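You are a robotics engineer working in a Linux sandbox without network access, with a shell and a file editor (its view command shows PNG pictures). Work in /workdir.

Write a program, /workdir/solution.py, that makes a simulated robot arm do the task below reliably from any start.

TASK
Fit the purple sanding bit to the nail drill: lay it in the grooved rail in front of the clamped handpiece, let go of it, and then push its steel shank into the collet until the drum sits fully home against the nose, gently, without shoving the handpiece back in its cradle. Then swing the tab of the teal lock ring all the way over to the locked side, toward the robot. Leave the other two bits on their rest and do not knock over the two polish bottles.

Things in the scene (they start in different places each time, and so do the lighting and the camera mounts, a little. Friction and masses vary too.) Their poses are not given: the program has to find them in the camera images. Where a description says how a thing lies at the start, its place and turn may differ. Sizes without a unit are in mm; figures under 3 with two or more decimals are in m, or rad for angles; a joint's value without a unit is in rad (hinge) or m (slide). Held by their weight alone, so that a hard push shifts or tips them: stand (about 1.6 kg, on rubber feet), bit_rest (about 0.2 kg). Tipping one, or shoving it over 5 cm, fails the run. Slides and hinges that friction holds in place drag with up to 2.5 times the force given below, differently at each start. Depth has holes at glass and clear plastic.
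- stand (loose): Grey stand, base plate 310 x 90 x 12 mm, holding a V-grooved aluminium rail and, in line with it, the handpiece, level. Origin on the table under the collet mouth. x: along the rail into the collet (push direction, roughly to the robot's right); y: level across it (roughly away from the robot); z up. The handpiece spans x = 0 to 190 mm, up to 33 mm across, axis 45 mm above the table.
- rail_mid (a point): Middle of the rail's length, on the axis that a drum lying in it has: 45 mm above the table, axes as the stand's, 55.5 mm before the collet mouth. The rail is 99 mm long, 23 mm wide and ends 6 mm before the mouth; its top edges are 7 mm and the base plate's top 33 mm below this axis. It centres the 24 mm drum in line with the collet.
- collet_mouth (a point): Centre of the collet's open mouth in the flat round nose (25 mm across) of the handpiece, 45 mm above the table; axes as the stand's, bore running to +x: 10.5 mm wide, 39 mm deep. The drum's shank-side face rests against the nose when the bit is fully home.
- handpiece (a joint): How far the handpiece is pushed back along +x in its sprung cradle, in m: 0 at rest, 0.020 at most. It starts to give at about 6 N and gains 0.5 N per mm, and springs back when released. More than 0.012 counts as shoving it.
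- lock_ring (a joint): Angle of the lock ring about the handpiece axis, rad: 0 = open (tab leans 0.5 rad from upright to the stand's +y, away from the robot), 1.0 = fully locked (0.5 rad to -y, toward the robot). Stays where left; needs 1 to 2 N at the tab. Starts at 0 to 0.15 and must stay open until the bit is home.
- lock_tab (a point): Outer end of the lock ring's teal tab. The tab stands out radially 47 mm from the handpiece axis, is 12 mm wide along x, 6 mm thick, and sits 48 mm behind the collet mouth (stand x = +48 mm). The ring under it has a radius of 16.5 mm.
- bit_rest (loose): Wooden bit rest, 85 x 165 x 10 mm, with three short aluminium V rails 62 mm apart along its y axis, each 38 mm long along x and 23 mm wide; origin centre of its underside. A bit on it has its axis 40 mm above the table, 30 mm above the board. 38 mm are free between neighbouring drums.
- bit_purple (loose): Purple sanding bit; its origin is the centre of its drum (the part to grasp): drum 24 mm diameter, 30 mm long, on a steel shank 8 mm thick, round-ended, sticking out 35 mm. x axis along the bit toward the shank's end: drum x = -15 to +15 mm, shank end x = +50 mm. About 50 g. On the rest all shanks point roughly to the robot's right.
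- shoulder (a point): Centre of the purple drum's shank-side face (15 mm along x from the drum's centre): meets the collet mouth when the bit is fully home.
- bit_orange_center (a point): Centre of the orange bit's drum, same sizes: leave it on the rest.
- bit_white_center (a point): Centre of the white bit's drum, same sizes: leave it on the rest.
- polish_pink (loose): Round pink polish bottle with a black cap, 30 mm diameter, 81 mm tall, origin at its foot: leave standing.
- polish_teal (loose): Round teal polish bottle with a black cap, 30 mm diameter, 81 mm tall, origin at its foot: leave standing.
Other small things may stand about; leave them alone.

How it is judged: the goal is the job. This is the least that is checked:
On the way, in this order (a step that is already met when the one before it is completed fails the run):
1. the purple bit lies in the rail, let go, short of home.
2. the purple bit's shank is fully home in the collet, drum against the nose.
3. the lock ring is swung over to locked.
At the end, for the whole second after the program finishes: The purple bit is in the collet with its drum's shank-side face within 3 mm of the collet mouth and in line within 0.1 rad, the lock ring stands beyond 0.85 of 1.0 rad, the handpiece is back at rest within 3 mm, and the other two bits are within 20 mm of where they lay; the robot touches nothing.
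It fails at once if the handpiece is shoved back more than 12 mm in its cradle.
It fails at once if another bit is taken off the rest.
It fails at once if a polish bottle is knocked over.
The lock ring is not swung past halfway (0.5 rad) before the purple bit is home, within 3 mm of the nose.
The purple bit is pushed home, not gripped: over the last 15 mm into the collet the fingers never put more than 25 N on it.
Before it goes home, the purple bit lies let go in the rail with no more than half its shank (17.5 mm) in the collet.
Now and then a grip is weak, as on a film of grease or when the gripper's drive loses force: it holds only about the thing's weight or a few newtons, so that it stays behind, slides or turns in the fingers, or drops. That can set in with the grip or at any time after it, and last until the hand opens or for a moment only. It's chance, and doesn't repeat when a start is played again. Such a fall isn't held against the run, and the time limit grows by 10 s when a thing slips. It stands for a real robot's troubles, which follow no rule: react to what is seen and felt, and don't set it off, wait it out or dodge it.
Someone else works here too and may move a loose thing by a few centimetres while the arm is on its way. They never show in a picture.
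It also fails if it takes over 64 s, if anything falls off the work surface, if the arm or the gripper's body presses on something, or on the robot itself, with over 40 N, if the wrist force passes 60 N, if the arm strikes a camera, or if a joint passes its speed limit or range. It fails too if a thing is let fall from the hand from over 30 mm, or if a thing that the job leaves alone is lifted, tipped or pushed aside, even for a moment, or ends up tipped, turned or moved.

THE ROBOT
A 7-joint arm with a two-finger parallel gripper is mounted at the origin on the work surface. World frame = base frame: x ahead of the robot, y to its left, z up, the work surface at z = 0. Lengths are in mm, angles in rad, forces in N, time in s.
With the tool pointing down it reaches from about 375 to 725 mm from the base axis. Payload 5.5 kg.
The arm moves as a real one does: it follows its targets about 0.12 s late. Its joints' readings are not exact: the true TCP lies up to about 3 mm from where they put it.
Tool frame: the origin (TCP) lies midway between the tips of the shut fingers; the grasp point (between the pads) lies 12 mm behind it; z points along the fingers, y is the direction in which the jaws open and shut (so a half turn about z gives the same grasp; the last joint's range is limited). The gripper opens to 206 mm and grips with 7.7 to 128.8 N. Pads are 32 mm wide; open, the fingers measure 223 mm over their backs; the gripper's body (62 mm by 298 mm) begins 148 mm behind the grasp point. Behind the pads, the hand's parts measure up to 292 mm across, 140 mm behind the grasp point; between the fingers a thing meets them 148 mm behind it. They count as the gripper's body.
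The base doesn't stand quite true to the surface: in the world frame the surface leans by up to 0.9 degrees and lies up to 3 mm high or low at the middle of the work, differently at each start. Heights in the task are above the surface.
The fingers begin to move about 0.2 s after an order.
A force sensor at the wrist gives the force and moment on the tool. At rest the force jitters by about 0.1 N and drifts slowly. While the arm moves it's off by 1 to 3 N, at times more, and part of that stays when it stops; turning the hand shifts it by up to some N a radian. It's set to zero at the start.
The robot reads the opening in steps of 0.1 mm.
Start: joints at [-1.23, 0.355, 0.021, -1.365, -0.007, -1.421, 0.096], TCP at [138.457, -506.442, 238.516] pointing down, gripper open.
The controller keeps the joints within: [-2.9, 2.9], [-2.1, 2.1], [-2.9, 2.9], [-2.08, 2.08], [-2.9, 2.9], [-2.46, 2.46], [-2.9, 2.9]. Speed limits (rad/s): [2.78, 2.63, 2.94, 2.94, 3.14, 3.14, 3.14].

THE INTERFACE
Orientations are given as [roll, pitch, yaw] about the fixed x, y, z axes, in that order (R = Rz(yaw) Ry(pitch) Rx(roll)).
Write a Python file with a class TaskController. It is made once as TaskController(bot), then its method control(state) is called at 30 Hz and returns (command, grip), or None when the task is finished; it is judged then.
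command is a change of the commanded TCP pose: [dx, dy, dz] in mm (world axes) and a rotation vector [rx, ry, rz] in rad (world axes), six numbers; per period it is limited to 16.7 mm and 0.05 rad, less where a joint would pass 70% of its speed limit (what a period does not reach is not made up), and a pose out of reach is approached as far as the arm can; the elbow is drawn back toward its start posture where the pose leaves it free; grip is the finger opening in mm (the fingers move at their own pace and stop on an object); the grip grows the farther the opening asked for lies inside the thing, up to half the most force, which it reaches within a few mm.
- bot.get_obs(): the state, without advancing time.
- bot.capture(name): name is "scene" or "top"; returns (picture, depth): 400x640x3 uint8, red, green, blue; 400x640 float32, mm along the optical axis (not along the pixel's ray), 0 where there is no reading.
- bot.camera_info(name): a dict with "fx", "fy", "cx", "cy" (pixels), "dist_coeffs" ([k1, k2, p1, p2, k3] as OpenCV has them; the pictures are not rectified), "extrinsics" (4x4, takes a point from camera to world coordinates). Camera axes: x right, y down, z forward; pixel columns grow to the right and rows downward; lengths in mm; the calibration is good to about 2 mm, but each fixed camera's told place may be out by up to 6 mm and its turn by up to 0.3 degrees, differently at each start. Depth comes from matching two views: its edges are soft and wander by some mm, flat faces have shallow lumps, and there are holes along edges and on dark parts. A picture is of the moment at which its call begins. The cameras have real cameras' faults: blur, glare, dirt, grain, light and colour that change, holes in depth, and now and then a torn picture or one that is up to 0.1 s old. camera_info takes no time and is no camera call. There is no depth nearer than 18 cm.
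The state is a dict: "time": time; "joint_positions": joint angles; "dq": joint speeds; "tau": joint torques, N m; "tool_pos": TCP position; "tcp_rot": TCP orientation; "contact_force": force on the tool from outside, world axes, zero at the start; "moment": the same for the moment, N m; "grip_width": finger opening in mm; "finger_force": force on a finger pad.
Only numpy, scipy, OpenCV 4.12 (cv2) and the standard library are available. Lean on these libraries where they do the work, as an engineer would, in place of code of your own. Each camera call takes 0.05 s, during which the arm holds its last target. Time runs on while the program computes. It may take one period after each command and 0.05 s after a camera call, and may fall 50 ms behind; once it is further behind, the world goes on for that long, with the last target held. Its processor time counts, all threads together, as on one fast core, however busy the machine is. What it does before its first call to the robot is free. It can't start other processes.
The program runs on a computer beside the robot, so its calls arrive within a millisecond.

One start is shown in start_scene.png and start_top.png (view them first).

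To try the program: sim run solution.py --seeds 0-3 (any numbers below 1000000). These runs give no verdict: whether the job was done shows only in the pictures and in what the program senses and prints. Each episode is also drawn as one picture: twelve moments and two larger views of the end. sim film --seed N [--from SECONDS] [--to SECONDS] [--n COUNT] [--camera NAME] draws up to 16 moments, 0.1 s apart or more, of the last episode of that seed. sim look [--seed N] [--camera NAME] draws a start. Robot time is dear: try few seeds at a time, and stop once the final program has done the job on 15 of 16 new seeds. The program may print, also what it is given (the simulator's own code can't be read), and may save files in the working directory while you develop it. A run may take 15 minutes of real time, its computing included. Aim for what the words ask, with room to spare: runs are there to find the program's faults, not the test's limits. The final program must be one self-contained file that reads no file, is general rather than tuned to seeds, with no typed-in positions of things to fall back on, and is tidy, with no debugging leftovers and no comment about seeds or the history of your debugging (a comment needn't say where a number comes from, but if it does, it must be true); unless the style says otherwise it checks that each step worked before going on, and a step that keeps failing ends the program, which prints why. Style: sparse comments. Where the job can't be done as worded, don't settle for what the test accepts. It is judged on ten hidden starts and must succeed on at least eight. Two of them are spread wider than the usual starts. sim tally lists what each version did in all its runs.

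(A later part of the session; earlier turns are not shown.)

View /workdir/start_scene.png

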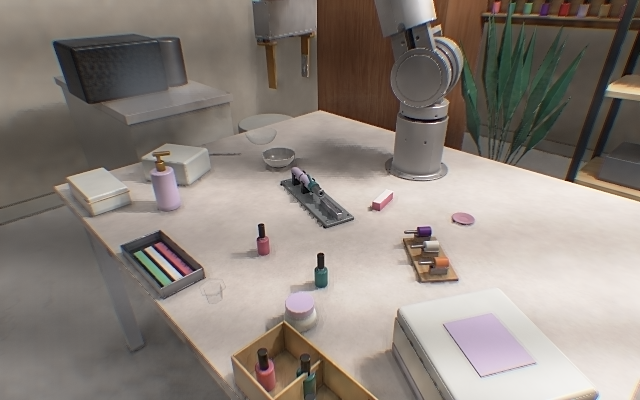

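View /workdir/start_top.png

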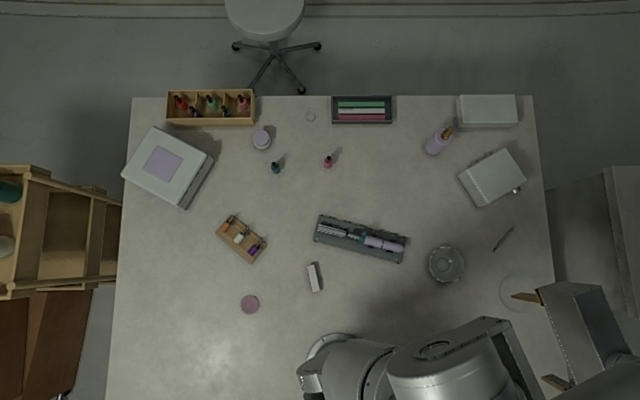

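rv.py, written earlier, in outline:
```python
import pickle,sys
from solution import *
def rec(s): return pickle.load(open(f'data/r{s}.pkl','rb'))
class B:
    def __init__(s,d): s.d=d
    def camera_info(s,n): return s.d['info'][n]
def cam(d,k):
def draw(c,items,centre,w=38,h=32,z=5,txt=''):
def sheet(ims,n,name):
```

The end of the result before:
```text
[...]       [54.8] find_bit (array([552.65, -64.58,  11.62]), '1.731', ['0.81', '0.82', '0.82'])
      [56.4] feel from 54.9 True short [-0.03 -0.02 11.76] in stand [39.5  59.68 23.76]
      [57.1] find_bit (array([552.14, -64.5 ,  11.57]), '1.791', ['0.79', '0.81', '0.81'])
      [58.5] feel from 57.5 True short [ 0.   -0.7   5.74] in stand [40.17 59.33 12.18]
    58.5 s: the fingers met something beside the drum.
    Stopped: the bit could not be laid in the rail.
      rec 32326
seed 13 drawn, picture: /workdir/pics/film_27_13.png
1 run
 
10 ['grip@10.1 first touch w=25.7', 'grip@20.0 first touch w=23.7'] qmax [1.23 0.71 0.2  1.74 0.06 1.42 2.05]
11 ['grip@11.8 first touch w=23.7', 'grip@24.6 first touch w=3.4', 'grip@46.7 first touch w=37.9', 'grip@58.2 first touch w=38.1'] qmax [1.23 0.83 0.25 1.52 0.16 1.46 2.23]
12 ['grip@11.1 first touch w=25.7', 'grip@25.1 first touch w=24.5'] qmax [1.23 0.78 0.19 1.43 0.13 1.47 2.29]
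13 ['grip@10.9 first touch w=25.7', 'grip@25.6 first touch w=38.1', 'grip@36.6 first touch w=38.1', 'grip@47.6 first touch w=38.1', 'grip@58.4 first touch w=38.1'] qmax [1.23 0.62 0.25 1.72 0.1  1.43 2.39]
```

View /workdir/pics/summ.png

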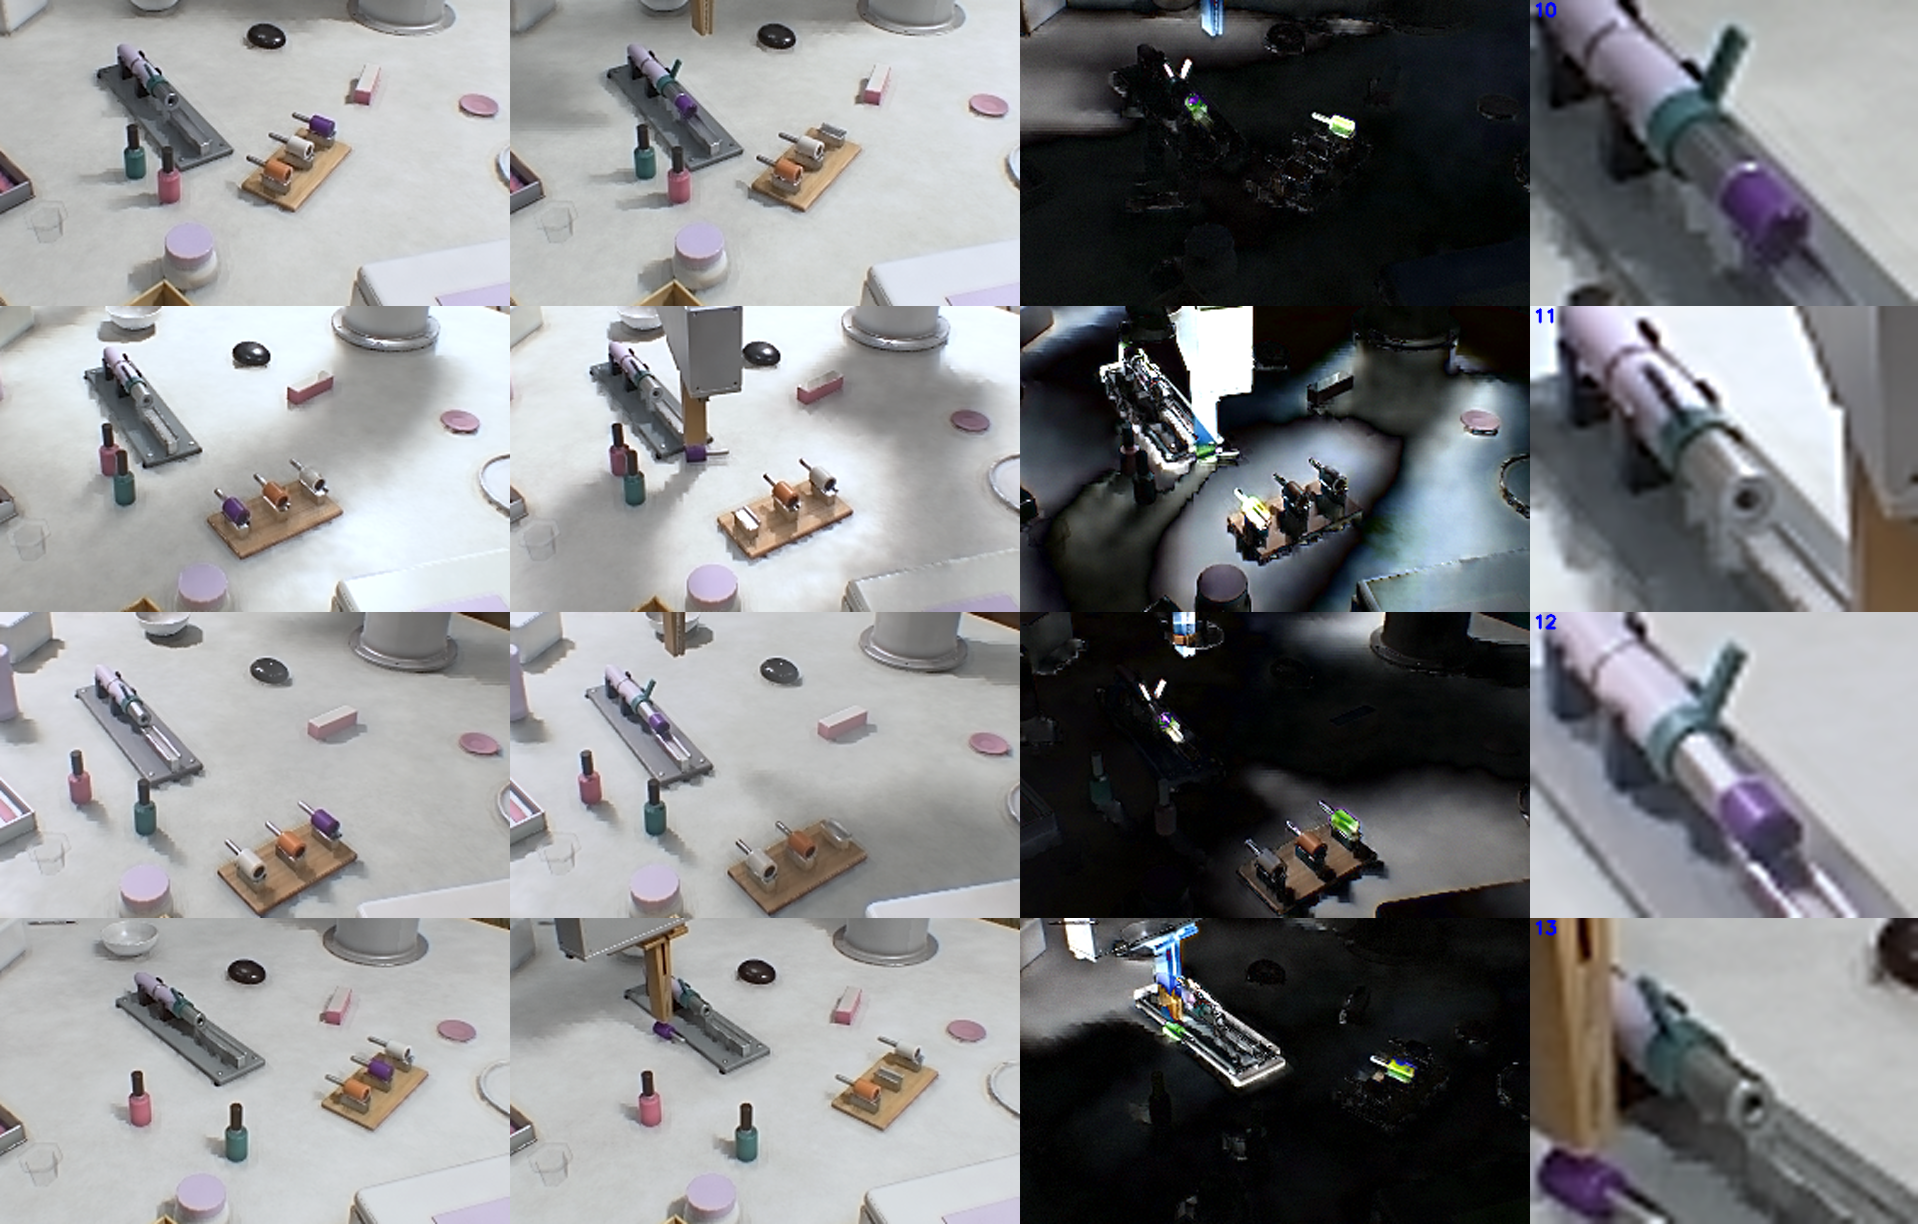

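```bash
cd /workdir; cat > t10.py <<'E'
from rv import *
for s,t0,t1 in ((13,25.55,25.85),(11,24.55,24.8),(11,46.6,46.85),(12,38.8,39.1),(12,22.2,22.45)):
    d=rec(s);L=[l[0] for l in d['log']];z=[l for l in L if t0-.4<l['time']<t0]
    F0,M0=[np.mean([l[k] for l in z],0) for k in('contact_force','moment')];print(s)
    for l in L:
        if t0<l['time']<t1:
            R=Rotation.from_euler('xyz',l['tcp_rot']).as_matrix();print('%.2f'%l['time'],l['tool_pos'][2].round(2),(l['contact_force']-F0)@R,(l['moment']-M0)@R*1000,round(l['finger_force'],1),'jaw in stand',R[:,1]@d['stand'][:3,:3])
d=rec(11);ims=[]
for k in [2]+list(range(6,20)):
    c=cam(d,k);f=[f for f in d['fits'] if f[0]==k and f[1]=='bit']
    f=max(f,key=lambda f:f[4]) if f else None
    ims.append(draw(c,[(BIT,f[3],f[5])] if f else [],f[3][:3,3] if f else np.array([648,235,40.]),19,16,10,txt='%d %s'%(k,c.name)))
sheet(ims,5,'f.png')
c=cam(d,2);u,v=c.project(np.array([648,235,40.])).astype(int)
red, green, blue = cv2.split(np.log(cv2.GaussianBlur(c.picture, None, 1) + 0.05));print((blue-green)[v-5:v+5,u-6:u+6]);print((red-green)[v-5:v+5,u-6:u+6]);print(c.cloud[v-5:v+5,u-6:u+6,2].round())
E
python3 t10.py
```

View /workdir/pics/f.png

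```text
13
25.57 13.02 [-0.04 -0.1   0.45] [ -5.27 -12.18   9.76] 0.0 jaw in stand [ 0.34 -0.94  0.  ]
25.61 12.34 [-0.24 -0.35 -0.31] [-56.46 134.95  -3.67] 0.6 jaw in stand [ 0.34 -0.94  0.  ]
25.64 11.94 [ -2.22   2.25 -47.45] [-1891.61  -713.34    67.86] 24.1 jaw in stand [ 0.34 -0.94  0.  ]
25.68 11.79 [ -6.71   1.85 -61.93] [-2062.64 -2103.99   175.48] 31.0 jaw in stand [ 0.34 -0.94  0.  ]
25.71 11.8 [ -3.68  -0.53 -54.79] [-1209.03 -1161.85   106.94] 27.3 jaw in stand [ 0.34 -0.94  0.  ]
25.74 11.85 [ -3.14  -0.32 -49.37] [-1163.19  -973.78    92.47] 24.6 jaw in stand [ 0.34 -0.94  0.  ]
25.77 11.95 [ -2.08   2.39 -37.82] [-1720.06  -638.37    71.76] 19.0 jaw in stand [ 0.34 -0.94  0.  ]
25.81 12.17 [  2.48  -3.46 -13.59] [686.57 667.85 -30.13] 6.7 jaw in stand [ 0.34 -0.94  0.  ]
25.84 12.52 [-0.41 -0.35  1.33] [37.55  0.08 -1.62] 0.0 jaw in stand [ 0.34 -0.94  0.  ]
11
24.58 11.21 [-0.14 -0.28 -0.21] [ 78.46 -80.53  15.13] 3.7 jaw in stand [ 0.83 -0.55 -0.  ]
24.62 10.55 [-0.17  0.05 -0.6 ] [ 79.18 -68.29   1.26] 3.7 jaw in stand [ 0.83 -0.55 -0.  ]
24.65 10.0 [ -3.36   0.62 -21.43] [-587.78 -711.42   97.04] 14.2 jaw in stand [ 0.83 -0.55 -0.  ]
24.68 9.65 [ -6.29   0.61 -34.31] [ -959.09 -1454.86   171.91] 20.7 jaw in stand [ 0.83 -0.55 -0.  ]
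24.72 9.59 [ -4.8   -0.37 -31.06] [ -448.46 -1000.67    98.19] 19.1 jaw in stand [ 0.83 -0.55 -0.  ]
24.75 9.66 [ -2.97  -0.22 -25.75] [-446.63 -559.98   72.03] 17.2 jaw in stand [ 0.83 -0.55 -0.  ]
24.78 9.98 [ 2.   -4.03 -8.48] [1018.13  659.23  -96.24] 10.6 jaw in stand [ 0.83 -0.55 -0.  ]
11
46.62 11.62 [ 0.12 -0.48 -0.2 ] [-8.86 -7.65 -6.72] 0.0 jaw in stand [ 0.92 -0.39  0.  ]
46.65 10.96 [-0.02 -0.1  -0.32] [-4.32  1.89  3.11] 0.0 jaw in stand [ 0.92 -0.39  0.  ]
46.68 10.3 [-0.83  0.14 -5.59] [-179.07  -84.26    6.69] 3.1 jaw in stand [ 0.92 -0.39  0.  ]
46.72 9.81 [ -3.34  -0.44 -24.57] [-495.3  -761.3    82.97] 12.6 jaw in stand [ 0.92 -0.39  0.  ]
46.75 9.63 [ -2.9   -2.51 -25.86] [  33.58 -564.98   48.11] 13.4 jaw in stand [ 0.92 -0.39  0.  ]
46.78 9.66 [ -2.11  -1.62 -25.72] [-111.73 -330.44   27.05] 12.8 jaw in stand [ 0.92 -0.39  0.  ]
46.82 9.67 [ -1.69  -1.5  -25.06] [-110.86 -133.94   13.49] 12.5 jaw in stand [ 0.92 -0.39  0.  ]
12
38.83 45.42 [-0.4  -0.11  0.03] [  14.18 -196.79    4.26] 0.5 jaw in stand [ 0. -1.  0.]
38.86 45.41 [-2.76  0.15  0.04] [ -29.52 -847.47    9.95] 1.5 jaw in stand [ 0. -1.  0.]
38.89 45.4 [-3.01  0.23 -0.3 ] [ -74.35 -917.12   12.21] 1.6 jaw in stand [ 0. -1.  0.]
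38.92 45.41 [-2.97  0.24 -0.43] [ -22.76 -950.83    3.8 ] 1.7 jaw in stand [-0. -1.  0.]
38.96 45.41 [-2.73  0.1  -0.44] [ -14.59 -914.09    4.13] 1.6 jaw in stand [-0. -1.  0.]
38.99 45.41 [-2.76 -0.01 -0.03] [  -2.   -824.5    -7.58] 1.5 jaw in stand [-0. -1.  0.]
39.02 45.41 [-2.57 -0.34 -0.19] [  90.01 -868.15   -8.35] 1.5 jaw in stand [-0. -1.  0.]
39.06 45.41 [-1.1  -0.82  0.02] [ 182.95 -468.9   -26.1 ] 1.0 jaw in stand [-0. -1.  0.]
39.09 45.41 [ 1.09 -0.07  0.17] [-17.28 118.76  -0.88] 0.0 jaw in stand [-0. -1.  0.]
12
22.22 26.82 [-0.11  0.01 -0.13] [ 1.43 11.36  0.78] 0.0 jaw in stand [ 0.26 -0.97 -0.  ]
22.25 26.44 [-0.    0.26  0.2 ] [-11.55  10.47  -3.52] 0.0 jaw in stand [ 0.26 -0.97 -0.  ]
22.28 26.11 [-0.38  1.25 -5.48] [-222.13  -95.79   -9.89] 2.9 jaw in stand [ 0.26 -0.97 -0.  ]
22.32 25.92 [ -0.93   1.85 -14.38] [-416.96 -337.3     2.94] 7.2 jaw in stand [ 0.26 -0.97 -0.  ]
22.35 25.9 [ -1.34   1.77 -15.44] [-394.36 -445.32    0.08] 7.4 jaw in stand [ 0.26 -0.97 -0.  ]
22.38 25.9 [ -0.91   1.55 -14.74] [-369.6  -265.82  -17.09] 7.2 jaw in stand [ 0.26 -0.97 -0.  ]
22.42 25.91 [ -0.54   1.27 -14.21] [-319.37 -103.28    5.78] 7.0 jaw in stand [ 0.26 -0.97 -0.  ]
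[[-0.02 -0.02 -0.02 -0.02 -0.02 -0.03 -0.03 -0.03 -0.03 -0.03 -0.03 -0.03]
 [-0.02 -0.02 -0.02 -0.02 -0.02 -0.02 -0.02 -0.02 -0.02 -0.03 -0.03 -0.03]
 [-0.03 -0.02 -0.01 -0.01 -0.   -0.   -0.   -0.01 -0.01 -0.02 -0.02 -0.03]
 [-0.04 -0.02 -0.01  0.01  0.02  0.02  0.02  0.01  0.   -0.   -0.01 -0.02]
 [-0.05 -0.02  0.01  0.03  0.05  0.05  0.05  0.04  0.03  0.01 -0.   -0.01]
 [-0.05 -0.02  0.02  0.06  0.09  0.1   0.1   0.08  0.06  0.04  0.01 -0.01]
 [-0.05 -0.    0.05  0.11  0.15  0.16  0.15  0.13  0.1   0.07  0.04  0.01]
 [-0.05  0.    0.07  0.13  0.18  0.19  0.19  0.17  0.14  0.1   0.05  0.02]
 [-0.05  0.    0.07  0.14  0.18  0.2   0.2   0.18  0.15  0.11  0.06  0.02]
 [-0.06 -0.01  0.05  0.12  0.16  0.18  0.18  0.16  0.14  0.1   0.06  0.02]]
[[0.01 0.   0.   0.   0.01 0.01 0.02 0.02 0.02 0.03 0.03 0.03]
 [0.01 0.01 0.01 0.01 0.01 0.02 0.02 0.03 0.03 0.03 0.03 0.03]
 [0.03 0.03 0.03 0.03 0.03 0.03 0.03 0.03 0.04 0.04 0.04 0.04]
 [0.05 0.05 0.05 0.05 0.05 0.05 0.05 0.05 0.05 0.05 0.05 0.04]
 [0.07 0.07 0.07 0.07 0.07 0.07 0.07 0.07 0.07 0.06 0.06 0.06]
 [0.1  0.1  0.1  0.1  0.1  0.1  0.1  0.09 0.09 0.08 0.08 0.07]
 [0.12 0.13 0.14 0.14 0.14 0.14 0.13 0.13 0.12 0.11 0.1  0.09]
 [0.14 0.14 0.16 0.16 0.16 0.16 0.16 0.15 0.14 0.13 0.12 0.11]
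 [0.15 0.15 0.17 0.17 0.17 0.17 0.17 0.16 0.16 0.15 0.13 0.12]
 [0.15 0.16 0.17 0.17 0.17 0.18 0.17 0.17 0.17 0.16 0.14 0.12]]
[[ 0.  1. -2. -1.  0.  0. -1. -1. -1. -2.  2. -3.]
 [ 2.  1.  0.  1.  0.  2.  2. -3. -2. -1.  1.  2.]
 [ 4.  4.  2.  4.  3.  2.  1.  4.  1. -0.  0.  3.]
 [ 4.  6.  8. 11. 10.  9.  6.  2.  1.  3.  2.  3.]
 [ 8.  9. 12. 19. 20. 18. 14.  9.  7.  6.  6.  5.]
 [12. 12. 27. 29. 31. 30. 23. 20. 17. 14. 13. 11.]
 [12. 20. 35. 42. 41. 41. 35. 33. 29. 28. 24. 22.]
 [14. 26. 39. 45. 48. 46. 42. 41. 40. 39. 35. 32.]
 [12. 23. 37. 45. 48. 48. 46. 48. 43. 43. 40. 39.]
 [17. 24. 38. 45. 46. 45. 45. 49. 48. 46. 43. 39.]]
```

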